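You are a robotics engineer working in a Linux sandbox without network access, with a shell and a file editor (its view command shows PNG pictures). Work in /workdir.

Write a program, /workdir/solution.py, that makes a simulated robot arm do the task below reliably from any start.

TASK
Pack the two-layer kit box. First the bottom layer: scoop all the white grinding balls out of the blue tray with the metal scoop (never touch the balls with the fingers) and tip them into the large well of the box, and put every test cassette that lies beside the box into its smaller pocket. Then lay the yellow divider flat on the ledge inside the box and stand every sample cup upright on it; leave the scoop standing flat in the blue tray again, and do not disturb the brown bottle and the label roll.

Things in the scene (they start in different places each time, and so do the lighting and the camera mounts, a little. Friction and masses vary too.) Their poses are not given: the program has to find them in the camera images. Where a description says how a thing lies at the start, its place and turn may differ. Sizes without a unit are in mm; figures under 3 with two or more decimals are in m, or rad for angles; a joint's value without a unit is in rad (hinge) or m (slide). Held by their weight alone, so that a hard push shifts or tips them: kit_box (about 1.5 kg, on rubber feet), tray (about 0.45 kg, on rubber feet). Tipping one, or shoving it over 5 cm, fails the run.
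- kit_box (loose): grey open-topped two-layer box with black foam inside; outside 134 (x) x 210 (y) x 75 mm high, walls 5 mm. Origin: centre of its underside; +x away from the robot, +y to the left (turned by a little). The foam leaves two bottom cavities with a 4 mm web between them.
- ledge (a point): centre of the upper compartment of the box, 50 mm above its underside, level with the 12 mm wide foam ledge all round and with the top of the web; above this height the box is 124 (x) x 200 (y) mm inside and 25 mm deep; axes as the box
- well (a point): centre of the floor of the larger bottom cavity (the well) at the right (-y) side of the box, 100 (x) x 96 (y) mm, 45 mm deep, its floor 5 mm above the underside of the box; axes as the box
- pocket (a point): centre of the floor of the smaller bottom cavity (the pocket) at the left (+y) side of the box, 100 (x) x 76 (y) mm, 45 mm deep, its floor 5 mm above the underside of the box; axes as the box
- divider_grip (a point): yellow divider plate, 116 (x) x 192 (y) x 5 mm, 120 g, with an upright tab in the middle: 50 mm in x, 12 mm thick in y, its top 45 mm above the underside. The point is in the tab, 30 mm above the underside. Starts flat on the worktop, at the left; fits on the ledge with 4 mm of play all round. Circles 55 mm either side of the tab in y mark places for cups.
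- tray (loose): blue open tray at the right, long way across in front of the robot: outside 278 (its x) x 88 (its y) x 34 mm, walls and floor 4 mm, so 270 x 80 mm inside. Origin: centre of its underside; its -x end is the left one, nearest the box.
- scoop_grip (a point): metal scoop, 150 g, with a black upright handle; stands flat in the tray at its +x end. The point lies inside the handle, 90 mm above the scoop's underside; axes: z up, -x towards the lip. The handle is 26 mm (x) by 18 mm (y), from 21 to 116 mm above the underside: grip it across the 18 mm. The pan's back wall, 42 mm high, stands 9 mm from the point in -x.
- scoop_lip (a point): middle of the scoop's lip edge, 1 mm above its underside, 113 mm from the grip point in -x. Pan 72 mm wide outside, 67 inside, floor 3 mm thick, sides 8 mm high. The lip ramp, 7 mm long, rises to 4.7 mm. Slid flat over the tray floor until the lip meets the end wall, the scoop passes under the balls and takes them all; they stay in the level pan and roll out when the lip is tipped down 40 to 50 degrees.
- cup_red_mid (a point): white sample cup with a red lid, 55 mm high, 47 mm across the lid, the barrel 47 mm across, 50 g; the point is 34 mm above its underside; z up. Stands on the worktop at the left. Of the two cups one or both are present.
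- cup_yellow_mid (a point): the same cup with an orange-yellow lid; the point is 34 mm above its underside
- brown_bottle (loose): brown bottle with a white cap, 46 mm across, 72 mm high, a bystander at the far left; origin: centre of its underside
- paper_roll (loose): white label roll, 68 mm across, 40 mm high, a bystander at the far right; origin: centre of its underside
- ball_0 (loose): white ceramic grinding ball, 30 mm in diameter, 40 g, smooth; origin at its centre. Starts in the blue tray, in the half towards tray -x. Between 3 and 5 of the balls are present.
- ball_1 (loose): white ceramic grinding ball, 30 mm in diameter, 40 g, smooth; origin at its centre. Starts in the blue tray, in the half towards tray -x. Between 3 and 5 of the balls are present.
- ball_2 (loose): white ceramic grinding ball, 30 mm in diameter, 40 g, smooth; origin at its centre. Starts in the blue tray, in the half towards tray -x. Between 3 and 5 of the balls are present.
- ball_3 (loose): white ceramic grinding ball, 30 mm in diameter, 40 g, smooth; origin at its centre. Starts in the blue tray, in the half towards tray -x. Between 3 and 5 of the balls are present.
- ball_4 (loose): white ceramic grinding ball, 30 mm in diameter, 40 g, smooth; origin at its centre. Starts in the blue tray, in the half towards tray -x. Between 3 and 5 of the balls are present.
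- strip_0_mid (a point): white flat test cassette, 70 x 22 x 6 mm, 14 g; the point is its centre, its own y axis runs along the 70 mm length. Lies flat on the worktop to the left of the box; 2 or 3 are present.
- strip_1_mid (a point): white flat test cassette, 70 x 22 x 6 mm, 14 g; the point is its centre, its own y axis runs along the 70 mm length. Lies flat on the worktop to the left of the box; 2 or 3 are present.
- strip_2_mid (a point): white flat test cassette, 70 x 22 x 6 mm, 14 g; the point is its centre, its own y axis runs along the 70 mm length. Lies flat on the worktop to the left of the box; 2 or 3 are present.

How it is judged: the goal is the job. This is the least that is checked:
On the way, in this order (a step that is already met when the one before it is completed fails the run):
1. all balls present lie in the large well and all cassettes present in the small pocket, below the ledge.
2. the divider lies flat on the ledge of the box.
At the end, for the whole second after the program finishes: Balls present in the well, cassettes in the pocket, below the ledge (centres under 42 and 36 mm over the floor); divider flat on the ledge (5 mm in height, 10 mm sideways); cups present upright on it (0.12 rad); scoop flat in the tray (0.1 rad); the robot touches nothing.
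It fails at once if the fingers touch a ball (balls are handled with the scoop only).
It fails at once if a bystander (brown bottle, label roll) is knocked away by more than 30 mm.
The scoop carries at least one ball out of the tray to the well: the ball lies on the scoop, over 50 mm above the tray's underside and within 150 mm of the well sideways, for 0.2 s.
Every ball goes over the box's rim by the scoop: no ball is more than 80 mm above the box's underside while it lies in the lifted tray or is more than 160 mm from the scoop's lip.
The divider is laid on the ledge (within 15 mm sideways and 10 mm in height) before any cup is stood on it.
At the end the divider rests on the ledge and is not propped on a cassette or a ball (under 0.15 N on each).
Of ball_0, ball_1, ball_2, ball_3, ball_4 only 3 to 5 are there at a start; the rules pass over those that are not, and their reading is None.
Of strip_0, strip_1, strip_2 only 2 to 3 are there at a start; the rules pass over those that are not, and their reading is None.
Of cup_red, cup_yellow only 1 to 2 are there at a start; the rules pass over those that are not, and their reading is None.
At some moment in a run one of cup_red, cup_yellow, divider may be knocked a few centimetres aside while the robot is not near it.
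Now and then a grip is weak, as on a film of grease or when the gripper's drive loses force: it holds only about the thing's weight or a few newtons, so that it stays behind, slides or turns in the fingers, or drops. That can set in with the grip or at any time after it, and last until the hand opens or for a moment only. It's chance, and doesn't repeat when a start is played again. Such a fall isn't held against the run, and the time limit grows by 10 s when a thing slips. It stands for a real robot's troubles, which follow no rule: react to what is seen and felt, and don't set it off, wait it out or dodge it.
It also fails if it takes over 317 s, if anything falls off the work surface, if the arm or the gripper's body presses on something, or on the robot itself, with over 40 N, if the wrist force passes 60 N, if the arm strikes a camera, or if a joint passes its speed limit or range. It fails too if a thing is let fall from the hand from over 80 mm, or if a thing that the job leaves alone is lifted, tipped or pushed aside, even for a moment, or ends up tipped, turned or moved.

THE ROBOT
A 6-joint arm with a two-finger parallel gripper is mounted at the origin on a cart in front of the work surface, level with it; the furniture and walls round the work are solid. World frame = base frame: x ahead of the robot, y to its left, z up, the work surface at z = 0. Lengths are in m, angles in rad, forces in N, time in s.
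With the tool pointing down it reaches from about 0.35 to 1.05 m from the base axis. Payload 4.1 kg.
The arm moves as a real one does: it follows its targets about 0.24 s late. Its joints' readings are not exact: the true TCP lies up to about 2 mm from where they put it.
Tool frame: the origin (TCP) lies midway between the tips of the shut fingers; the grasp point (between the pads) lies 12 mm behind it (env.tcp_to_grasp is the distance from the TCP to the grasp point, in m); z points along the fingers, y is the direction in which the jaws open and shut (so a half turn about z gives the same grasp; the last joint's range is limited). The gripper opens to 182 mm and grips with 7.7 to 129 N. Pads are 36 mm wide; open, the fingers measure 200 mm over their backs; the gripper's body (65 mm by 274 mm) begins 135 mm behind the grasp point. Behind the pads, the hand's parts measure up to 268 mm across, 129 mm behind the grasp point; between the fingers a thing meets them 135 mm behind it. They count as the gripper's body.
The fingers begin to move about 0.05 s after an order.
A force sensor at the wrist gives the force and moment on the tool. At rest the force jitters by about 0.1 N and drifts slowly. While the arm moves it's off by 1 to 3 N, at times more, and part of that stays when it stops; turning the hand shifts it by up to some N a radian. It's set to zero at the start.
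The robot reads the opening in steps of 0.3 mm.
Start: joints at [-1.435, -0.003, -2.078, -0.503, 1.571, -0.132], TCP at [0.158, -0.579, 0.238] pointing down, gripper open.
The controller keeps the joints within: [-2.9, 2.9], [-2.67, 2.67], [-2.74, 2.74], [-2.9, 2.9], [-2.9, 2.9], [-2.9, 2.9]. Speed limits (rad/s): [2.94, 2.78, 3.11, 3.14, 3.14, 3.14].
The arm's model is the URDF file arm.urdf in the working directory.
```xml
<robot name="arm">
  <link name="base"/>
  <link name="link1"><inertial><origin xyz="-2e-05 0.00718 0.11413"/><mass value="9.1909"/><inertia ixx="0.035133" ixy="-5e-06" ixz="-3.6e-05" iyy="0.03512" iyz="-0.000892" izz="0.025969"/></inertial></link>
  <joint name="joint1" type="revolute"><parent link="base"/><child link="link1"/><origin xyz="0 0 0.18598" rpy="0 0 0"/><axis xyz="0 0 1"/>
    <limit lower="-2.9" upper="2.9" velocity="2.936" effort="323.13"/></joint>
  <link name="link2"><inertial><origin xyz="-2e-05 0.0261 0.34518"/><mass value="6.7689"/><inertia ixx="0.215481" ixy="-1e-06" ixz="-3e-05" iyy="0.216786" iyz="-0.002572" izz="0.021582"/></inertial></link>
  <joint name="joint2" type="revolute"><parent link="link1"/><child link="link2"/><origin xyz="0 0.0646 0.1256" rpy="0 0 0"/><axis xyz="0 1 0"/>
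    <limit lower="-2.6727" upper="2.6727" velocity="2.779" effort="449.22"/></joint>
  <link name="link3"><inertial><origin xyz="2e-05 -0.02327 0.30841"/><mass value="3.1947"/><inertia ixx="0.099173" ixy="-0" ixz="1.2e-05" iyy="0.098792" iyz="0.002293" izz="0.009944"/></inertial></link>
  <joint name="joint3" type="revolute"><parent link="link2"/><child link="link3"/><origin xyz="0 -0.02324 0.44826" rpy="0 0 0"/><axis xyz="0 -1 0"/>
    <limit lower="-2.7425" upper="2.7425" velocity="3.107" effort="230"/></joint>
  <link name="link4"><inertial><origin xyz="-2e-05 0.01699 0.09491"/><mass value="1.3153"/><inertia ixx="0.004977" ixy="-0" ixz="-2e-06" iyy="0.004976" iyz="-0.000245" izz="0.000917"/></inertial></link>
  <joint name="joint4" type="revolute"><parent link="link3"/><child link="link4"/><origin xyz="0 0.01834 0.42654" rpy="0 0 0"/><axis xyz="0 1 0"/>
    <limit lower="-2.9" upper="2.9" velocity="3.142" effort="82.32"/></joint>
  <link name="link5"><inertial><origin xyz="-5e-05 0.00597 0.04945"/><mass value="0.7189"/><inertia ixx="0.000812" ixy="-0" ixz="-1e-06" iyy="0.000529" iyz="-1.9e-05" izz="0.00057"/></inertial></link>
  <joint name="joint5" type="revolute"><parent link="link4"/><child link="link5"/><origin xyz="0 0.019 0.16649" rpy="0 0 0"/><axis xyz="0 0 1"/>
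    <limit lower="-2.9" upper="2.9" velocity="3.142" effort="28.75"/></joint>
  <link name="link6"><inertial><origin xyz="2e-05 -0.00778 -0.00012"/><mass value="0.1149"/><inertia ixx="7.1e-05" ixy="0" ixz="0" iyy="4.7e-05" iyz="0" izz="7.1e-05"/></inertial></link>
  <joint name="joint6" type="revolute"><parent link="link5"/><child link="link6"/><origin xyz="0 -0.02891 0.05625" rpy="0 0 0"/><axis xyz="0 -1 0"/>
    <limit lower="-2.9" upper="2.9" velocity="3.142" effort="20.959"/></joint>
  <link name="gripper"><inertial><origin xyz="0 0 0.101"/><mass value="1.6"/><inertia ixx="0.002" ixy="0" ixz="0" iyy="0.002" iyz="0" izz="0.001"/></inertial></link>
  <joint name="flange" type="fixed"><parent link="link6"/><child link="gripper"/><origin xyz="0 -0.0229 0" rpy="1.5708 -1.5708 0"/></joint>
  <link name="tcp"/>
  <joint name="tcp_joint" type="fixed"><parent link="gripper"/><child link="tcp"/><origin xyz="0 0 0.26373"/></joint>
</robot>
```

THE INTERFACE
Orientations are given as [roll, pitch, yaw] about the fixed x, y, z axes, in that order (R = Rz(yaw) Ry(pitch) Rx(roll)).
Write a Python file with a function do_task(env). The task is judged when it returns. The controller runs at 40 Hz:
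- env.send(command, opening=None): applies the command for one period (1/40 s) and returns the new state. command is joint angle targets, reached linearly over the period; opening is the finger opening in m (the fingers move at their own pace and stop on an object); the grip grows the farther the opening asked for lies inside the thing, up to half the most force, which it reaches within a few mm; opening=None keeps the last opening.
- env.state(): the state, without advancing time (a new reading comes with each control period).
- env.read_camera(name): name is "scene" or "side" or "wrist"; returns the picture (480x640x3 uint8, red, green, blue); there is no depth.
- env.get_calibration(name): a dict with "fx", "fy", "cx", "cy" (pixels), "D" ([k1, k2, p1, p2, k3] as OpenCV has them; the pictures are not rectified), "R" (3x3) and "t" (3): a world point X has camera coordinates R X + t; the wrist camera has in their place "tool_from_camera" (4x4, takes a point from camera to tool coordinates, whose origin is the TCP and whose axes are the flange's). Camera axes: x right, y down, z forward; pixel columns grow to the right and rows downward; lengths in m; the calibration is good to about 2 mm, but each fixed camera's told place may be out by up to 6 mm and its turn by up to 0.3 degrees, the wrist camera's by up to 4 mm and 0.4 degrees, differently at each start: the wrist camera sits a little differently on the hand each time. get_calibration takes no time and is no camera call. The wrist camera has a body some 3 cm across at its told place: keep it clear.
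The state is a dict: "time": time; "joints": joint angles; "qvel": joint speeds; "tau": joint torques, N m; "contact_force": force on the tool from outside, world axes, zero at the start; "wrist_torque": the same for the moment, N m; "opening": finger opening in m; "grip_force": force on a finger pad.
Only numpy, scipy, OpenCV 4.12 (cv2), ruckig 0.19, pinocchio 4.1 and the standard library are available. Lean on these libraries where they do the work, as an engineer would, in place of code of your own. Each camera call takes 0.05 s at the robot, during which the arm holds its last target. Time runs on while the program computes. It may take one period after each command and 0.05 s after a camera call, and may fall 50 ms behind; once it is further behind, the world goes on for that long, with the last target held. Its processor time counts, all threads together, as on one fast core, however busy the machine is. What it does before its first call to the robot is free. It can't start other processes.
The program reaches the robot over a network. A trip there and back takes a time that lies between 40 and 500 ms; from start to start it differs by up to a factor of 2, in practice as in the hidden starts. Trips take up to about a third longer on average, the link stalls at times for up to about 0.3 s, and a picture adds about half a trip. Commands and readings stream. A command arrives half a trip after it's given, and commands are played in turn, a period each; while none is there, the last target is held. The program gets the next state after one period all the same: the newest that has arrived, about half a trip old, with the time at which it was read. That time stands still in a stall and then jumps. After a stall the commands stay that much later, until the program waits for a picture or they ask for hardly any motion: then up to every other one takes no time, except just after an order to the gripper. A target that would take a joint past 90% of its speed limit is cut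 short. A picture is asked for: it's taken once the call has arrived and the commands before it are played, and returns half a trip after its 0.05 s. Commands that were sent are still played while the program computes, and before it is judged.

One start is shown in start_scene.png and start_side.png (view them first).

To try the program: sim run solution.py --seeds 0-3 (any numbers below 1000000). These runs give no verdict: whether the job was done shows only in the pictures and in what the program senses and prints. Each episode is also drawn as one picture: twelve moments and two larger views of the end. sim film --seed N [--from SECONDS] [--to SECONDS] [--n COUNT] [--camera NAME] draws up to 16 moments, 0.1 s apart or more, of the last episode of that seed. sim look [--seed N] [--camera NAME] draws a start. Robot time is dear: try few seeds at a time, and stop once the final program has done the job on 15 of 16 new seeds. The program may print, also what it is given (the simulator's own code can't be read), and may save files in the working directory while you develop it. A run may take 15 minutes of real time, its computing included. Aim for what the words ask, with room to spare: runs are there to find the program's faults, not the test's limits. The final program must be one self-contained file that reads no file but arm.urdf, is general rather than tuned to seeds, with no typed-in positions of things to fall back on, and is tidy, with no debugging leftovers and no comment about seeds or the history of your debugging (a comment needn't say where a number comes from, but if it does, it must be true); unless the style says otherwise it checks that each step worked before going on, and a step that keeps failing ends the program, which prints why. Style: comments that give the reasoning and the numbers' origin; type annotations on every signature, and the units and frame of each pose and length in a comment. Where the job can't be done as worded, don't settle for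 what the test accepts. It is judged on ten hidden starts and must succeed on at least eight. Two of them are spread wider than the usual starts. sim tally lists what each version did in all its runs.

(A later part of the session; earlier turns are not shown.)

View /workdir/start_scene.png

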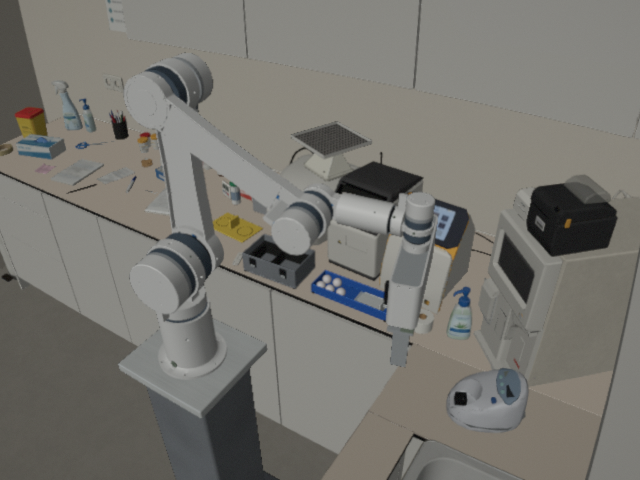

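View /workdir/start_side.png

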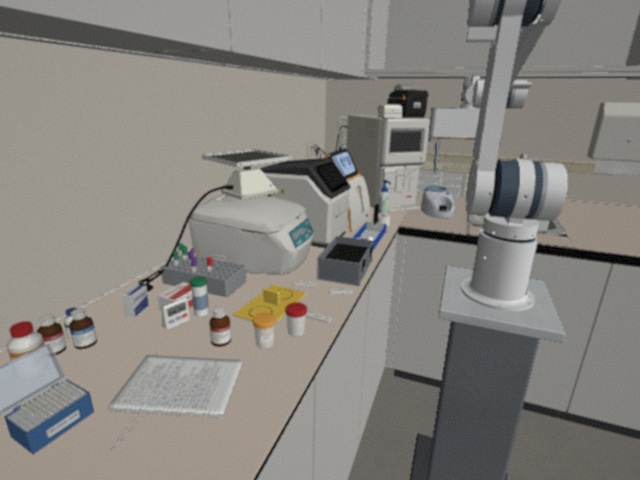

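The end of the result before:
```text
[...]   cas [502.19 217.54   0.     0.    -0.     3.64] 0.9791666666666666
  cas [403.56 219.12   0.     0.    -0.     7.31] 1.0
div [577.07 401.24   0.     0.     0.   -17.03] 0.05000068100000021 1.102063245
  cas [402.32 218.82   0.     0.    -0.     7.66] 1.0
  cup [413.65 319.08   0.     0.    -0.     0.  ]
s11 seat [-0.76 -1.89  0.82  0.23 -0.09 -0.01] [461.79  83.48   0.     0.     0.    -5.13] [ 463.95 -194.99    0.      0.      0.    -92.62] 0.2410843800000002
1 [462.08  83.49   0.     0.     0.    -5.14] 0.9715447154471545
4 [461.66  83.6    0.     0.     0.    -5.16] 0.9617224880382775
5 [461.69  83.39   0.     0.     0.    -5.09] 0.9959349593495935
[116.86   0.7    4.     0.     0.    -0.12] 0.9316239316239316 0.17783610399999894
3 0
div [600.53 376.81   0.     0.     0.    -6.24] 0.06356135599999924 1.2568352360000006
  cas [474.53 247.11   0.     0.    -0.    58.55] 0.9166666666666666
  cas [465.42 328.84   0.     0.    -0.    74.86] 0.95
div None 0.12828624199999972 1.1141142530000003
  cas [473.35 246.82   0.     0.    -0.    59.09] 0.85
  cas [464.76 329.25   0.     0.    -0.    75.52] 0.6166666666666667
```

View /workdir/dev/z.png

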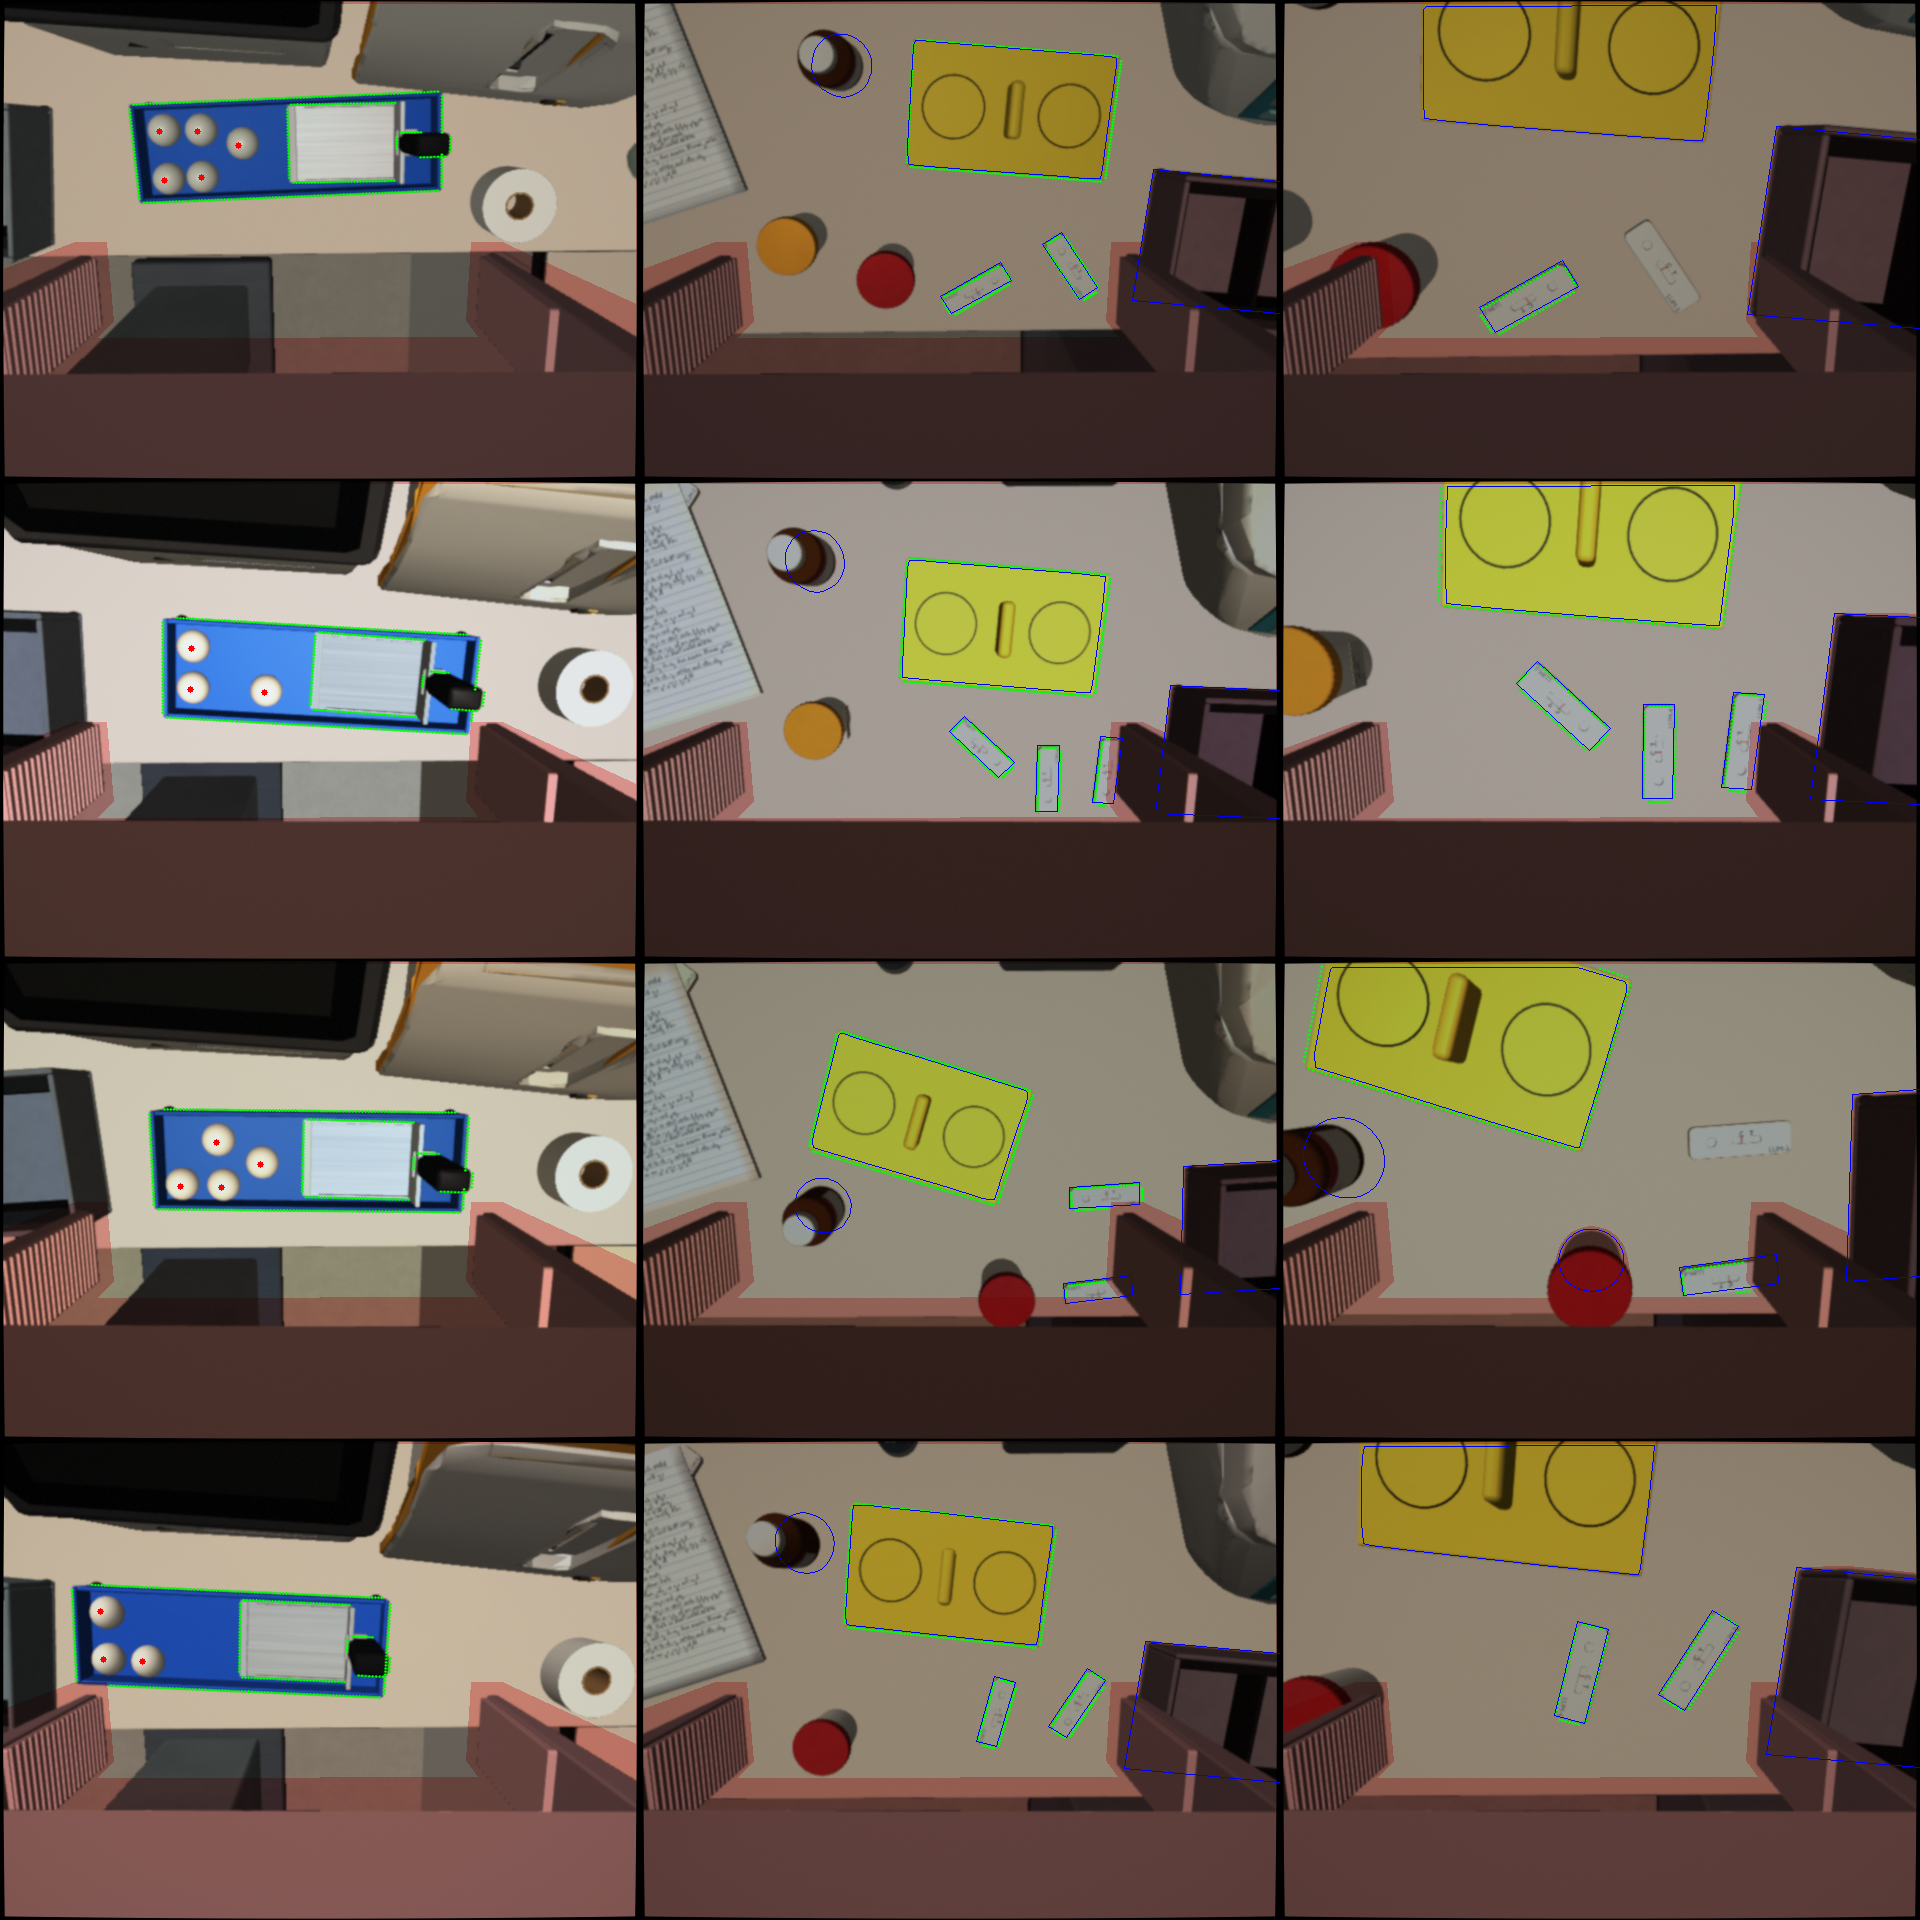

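```bash
cd /workdir; cp dev/off.py dev/t.py; cat >> dev/t.py <<'E'
ims=[]
def off(v,o,pose,r=5):
    m=match_edges(v,o,pose,r);e=-m.errors(pose,v.lens.seat)*(v.camera[2,3]-pose[2,3]-o.heights[0])/522*1e3
    return m,e
for f,bi,ti,li in [('p1_52248',[5,10,11],0,[6,7]),('s5',[1,4,5],0,[2,3]),('s8',[1,4,5],0,[2,3]),('s11',[1,4,5],0,[2,3])]:
    L,V=load(f);s0=L.seat.copy()
    b=find_box(V[bi[0]]);t=find_tray(V[ti])
    b,t=refine_seat(L,[(BOX,b,[V[i] for i in bi]),(TRAY,t,[V[ti]])])
    print(f,P(relative(s0,L.seat)))
    for i in bi[:2]:
      for o in BOX:
        m,e=off(V[i],o,b);n=np.round(m.normals);print('  box',[ (np.median(e[(n==k).all(1)]).round(2).item(),m.points[(n==k).all(1)][0,2].item()) for k in ([1,0],[-1,0],[0,1],[0,-1]) if (n==k).all(1).any()])
    v=V[li[0]];d=find_divider(v);print(' div',P(fit(v,DIVIDER,d,FREE)[0]),np.mean(off(v,DIVIDER[0],d)[1]))
    plan=v.bench(.055);filled = coverage(warm_masks(plan)[1], plan.kernel(circle(CUP_RADIUS)))
    for px in peaks(filled,.5,30):
        p,a=fit(v,LID,frame(*plan.point(*px)[:2]),(0,1),(8,6));print(' cup',P(p),a,np.percentile(off(v,LID[0],p)[1],[10,50,90]))
    for c in find_cassettes(v,b):
      for i in li:
        p=fit(V[i],CASSETTE,c)[0];m,e=off(V[i],CASSETTE[0],p);end=np.abs(m.points[:,1])>.034;print(' cas',i,np.percentile(e[end],[10,50,90]),np.percentile(e[~end],[10,50,90]))
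    ims.append(cv2.resize(V[li[1]].rgb[150:340,150:470].astype('u1'),None,fx=3,fy=3,interpolation=cv2.INTER_CUBIC))
mont(ims,'dev/z.png',2)
E
python dev/t.py
```

View /workdir/dev/z.png

```text
p1_52248 [-0.95 -2.23  3.33  0.18  0.22  0.15]
  box [(-0.0, 0.005), (0.11, 0.005), (0.01, 0.005), (0.26, 0.05)]
  box [(0.42, 0.05), (0.33, 0.005), (0.11, 0.005), (0.27, 0.05)]
  box [(0.0, 0.005), (0.34, 0.005), (0.26, 0.005), (-0.04, 0.005)]
  box [(0.56, 0.05), (0.35, 0.005), (0.34, 0.005), (-0.06, 0.005)]
 div [593.54 304.3   -6.13  -0.17   1.03  -4.57] -0.9344601708429919
 cup [442.04 419.73   0.     0.    -0.     0.  ] 0.4375 [0.44   1.7071 3.7273]
 cup [472.64 508.01   0.     0.    -0.     0.  ] 0.4375 [0.399  1.5298 4.1546]
 cas 6 [-1.3985 -0.7329 -0.1957] [-0.8918 -0.4727 -0.3095]
 cas 7 [-1.1361 -0.5573 -0.1396] [-1.0243 -0.4368 -0.1815]
 cas 6 [-1.2633 -0.5046 -0.2805] [-1.367  -0.7859 -0.3009]
 cas 7 [-1.375  -0.6576 -0.1222] [-1.3483 -0.6664 -0.1033]
s5 [-0.04  5.16  2.    0.38  0.03  0.02]
  box [(0.16, 0.005), (0.05, 0.005), (0.58, 0.005), (-0.59, 0.05)]
  box [(0.55, 0.05), (0.16, 0.005), (0.72, 0.005), (-0.64, 0.05)]
  box [(0.08, 0.005), (0.62, 0.005), (0.08, 0.005), (0.36, 0.005)]
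  box [(0.01, 0.005), (0.63, 0.005), (0.22, 0.005), (0.54, 0.05)]
 div [584.05 322.36  -5.22  -0.32  -0.71  -4.64] -0.7524875640093842
 cup [492.54 494.7    0.     0.    -0.     0.  ] 0.375 [0.2253 1.9536 4.8102]
 cas 2 [-1.1777 -0.7784 -0.2388] [-1.0748 -0.5997 -0.3695]
 cas 3 [-1.6148 -0.7992 -0.0971] [-0.9767 -0.6104 -0.2017]
 cas 2 [-0.216   0.1445  0.1678] [-1.1398 -0.4655 -0.2844]
 cas 3 [-1.4628 -0.623  -0.0634] [-1.163  -0.4777 -0.1651]
 cas 2 [-1.4542 -0.2847 -0.0631] [-0.1245 -0.0569  0.261 ]
 cas 3 [-1.5493 -0.3008 -0.0313] [-0.4826 -0.0614  0.0323]
s8 [1.52 1.61 3.46 0.54 0.03 0.02]
  box [(0.3, 0.005), (-0.04, 0.005), (0.46, 0.005), (-0.6, 0.05)]
  box [(0.31, 0.05), (-0.02, 0.005), (0.48, 0.005), (-0.66, 0.05)]
  box [(0.07, 0.005), (0.62, 0.005), (0.11, 0.005), (0.4, 0.005)]
  box [(-0.01, 0.005), (0.62, 0.005), (0.23, 0.005), (0.32, 0.05)]
 div [577.46 401.6   -5.3    0.21  -1.35 -17.01] -0.805370435382133
 cas 2 [-1.2036 -0.3613 -0.1857] [-1.0957 -0.3923 -0.0583]
 cas 3 [-1.5815 -0.7713 -0.1373] [-1.3567 -0.6465 -0.1206]
 cas 2 [0.0413 0.0694 0.0842] [-0.1168 -0.0096  0.0907]
 cas 3 [-0.1126  0.0143  0.0698] [-0.2525 -0.061   0.1149]
s11 [-0.76 -1.89  0.82  0.23 -0.09 -0.01]
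  box [(0.22, 0.005), (0.3, 0.005), (-0.02, 0.005), (0.48, 0.05)]
  box [(0.42, 0.05), (0.43, 0.005), (-0.08, 0.005), (0.49, 0.05)]
  box [(0.5, 0.005), (0.15, 0.005), (0.61, 0.005), (-0.14, 0.05)]
  box [(0.5, 0.005), (0.16, 0.005), (0.38, 0.05)]
 div [601.07 377.53  -5.98   0.42  -0.37  -6.21] -0.856874814952795
 cup [448.02 495.29   0.     0.    -0.     0.  ] 0.43333333333333335 [0.2193 1.8831 4.0896]
 cas 2 [-1.5728 -0.9513 -0.1994] [-2.7078 -0.5441 -0.2674]
 cas 3 [-1.7988 -0.9592 -0.0416] [-1.0018 -0.6814 -0.1374]
 cas 2 [-1.5013 -0.7617 -0.1423] [-1.1613 -0.6781 -0.2289]
 cas 3 [-1.5708 -0.8646 -0.0579] [-1.2902 -0.6352 -0.095 ]
```

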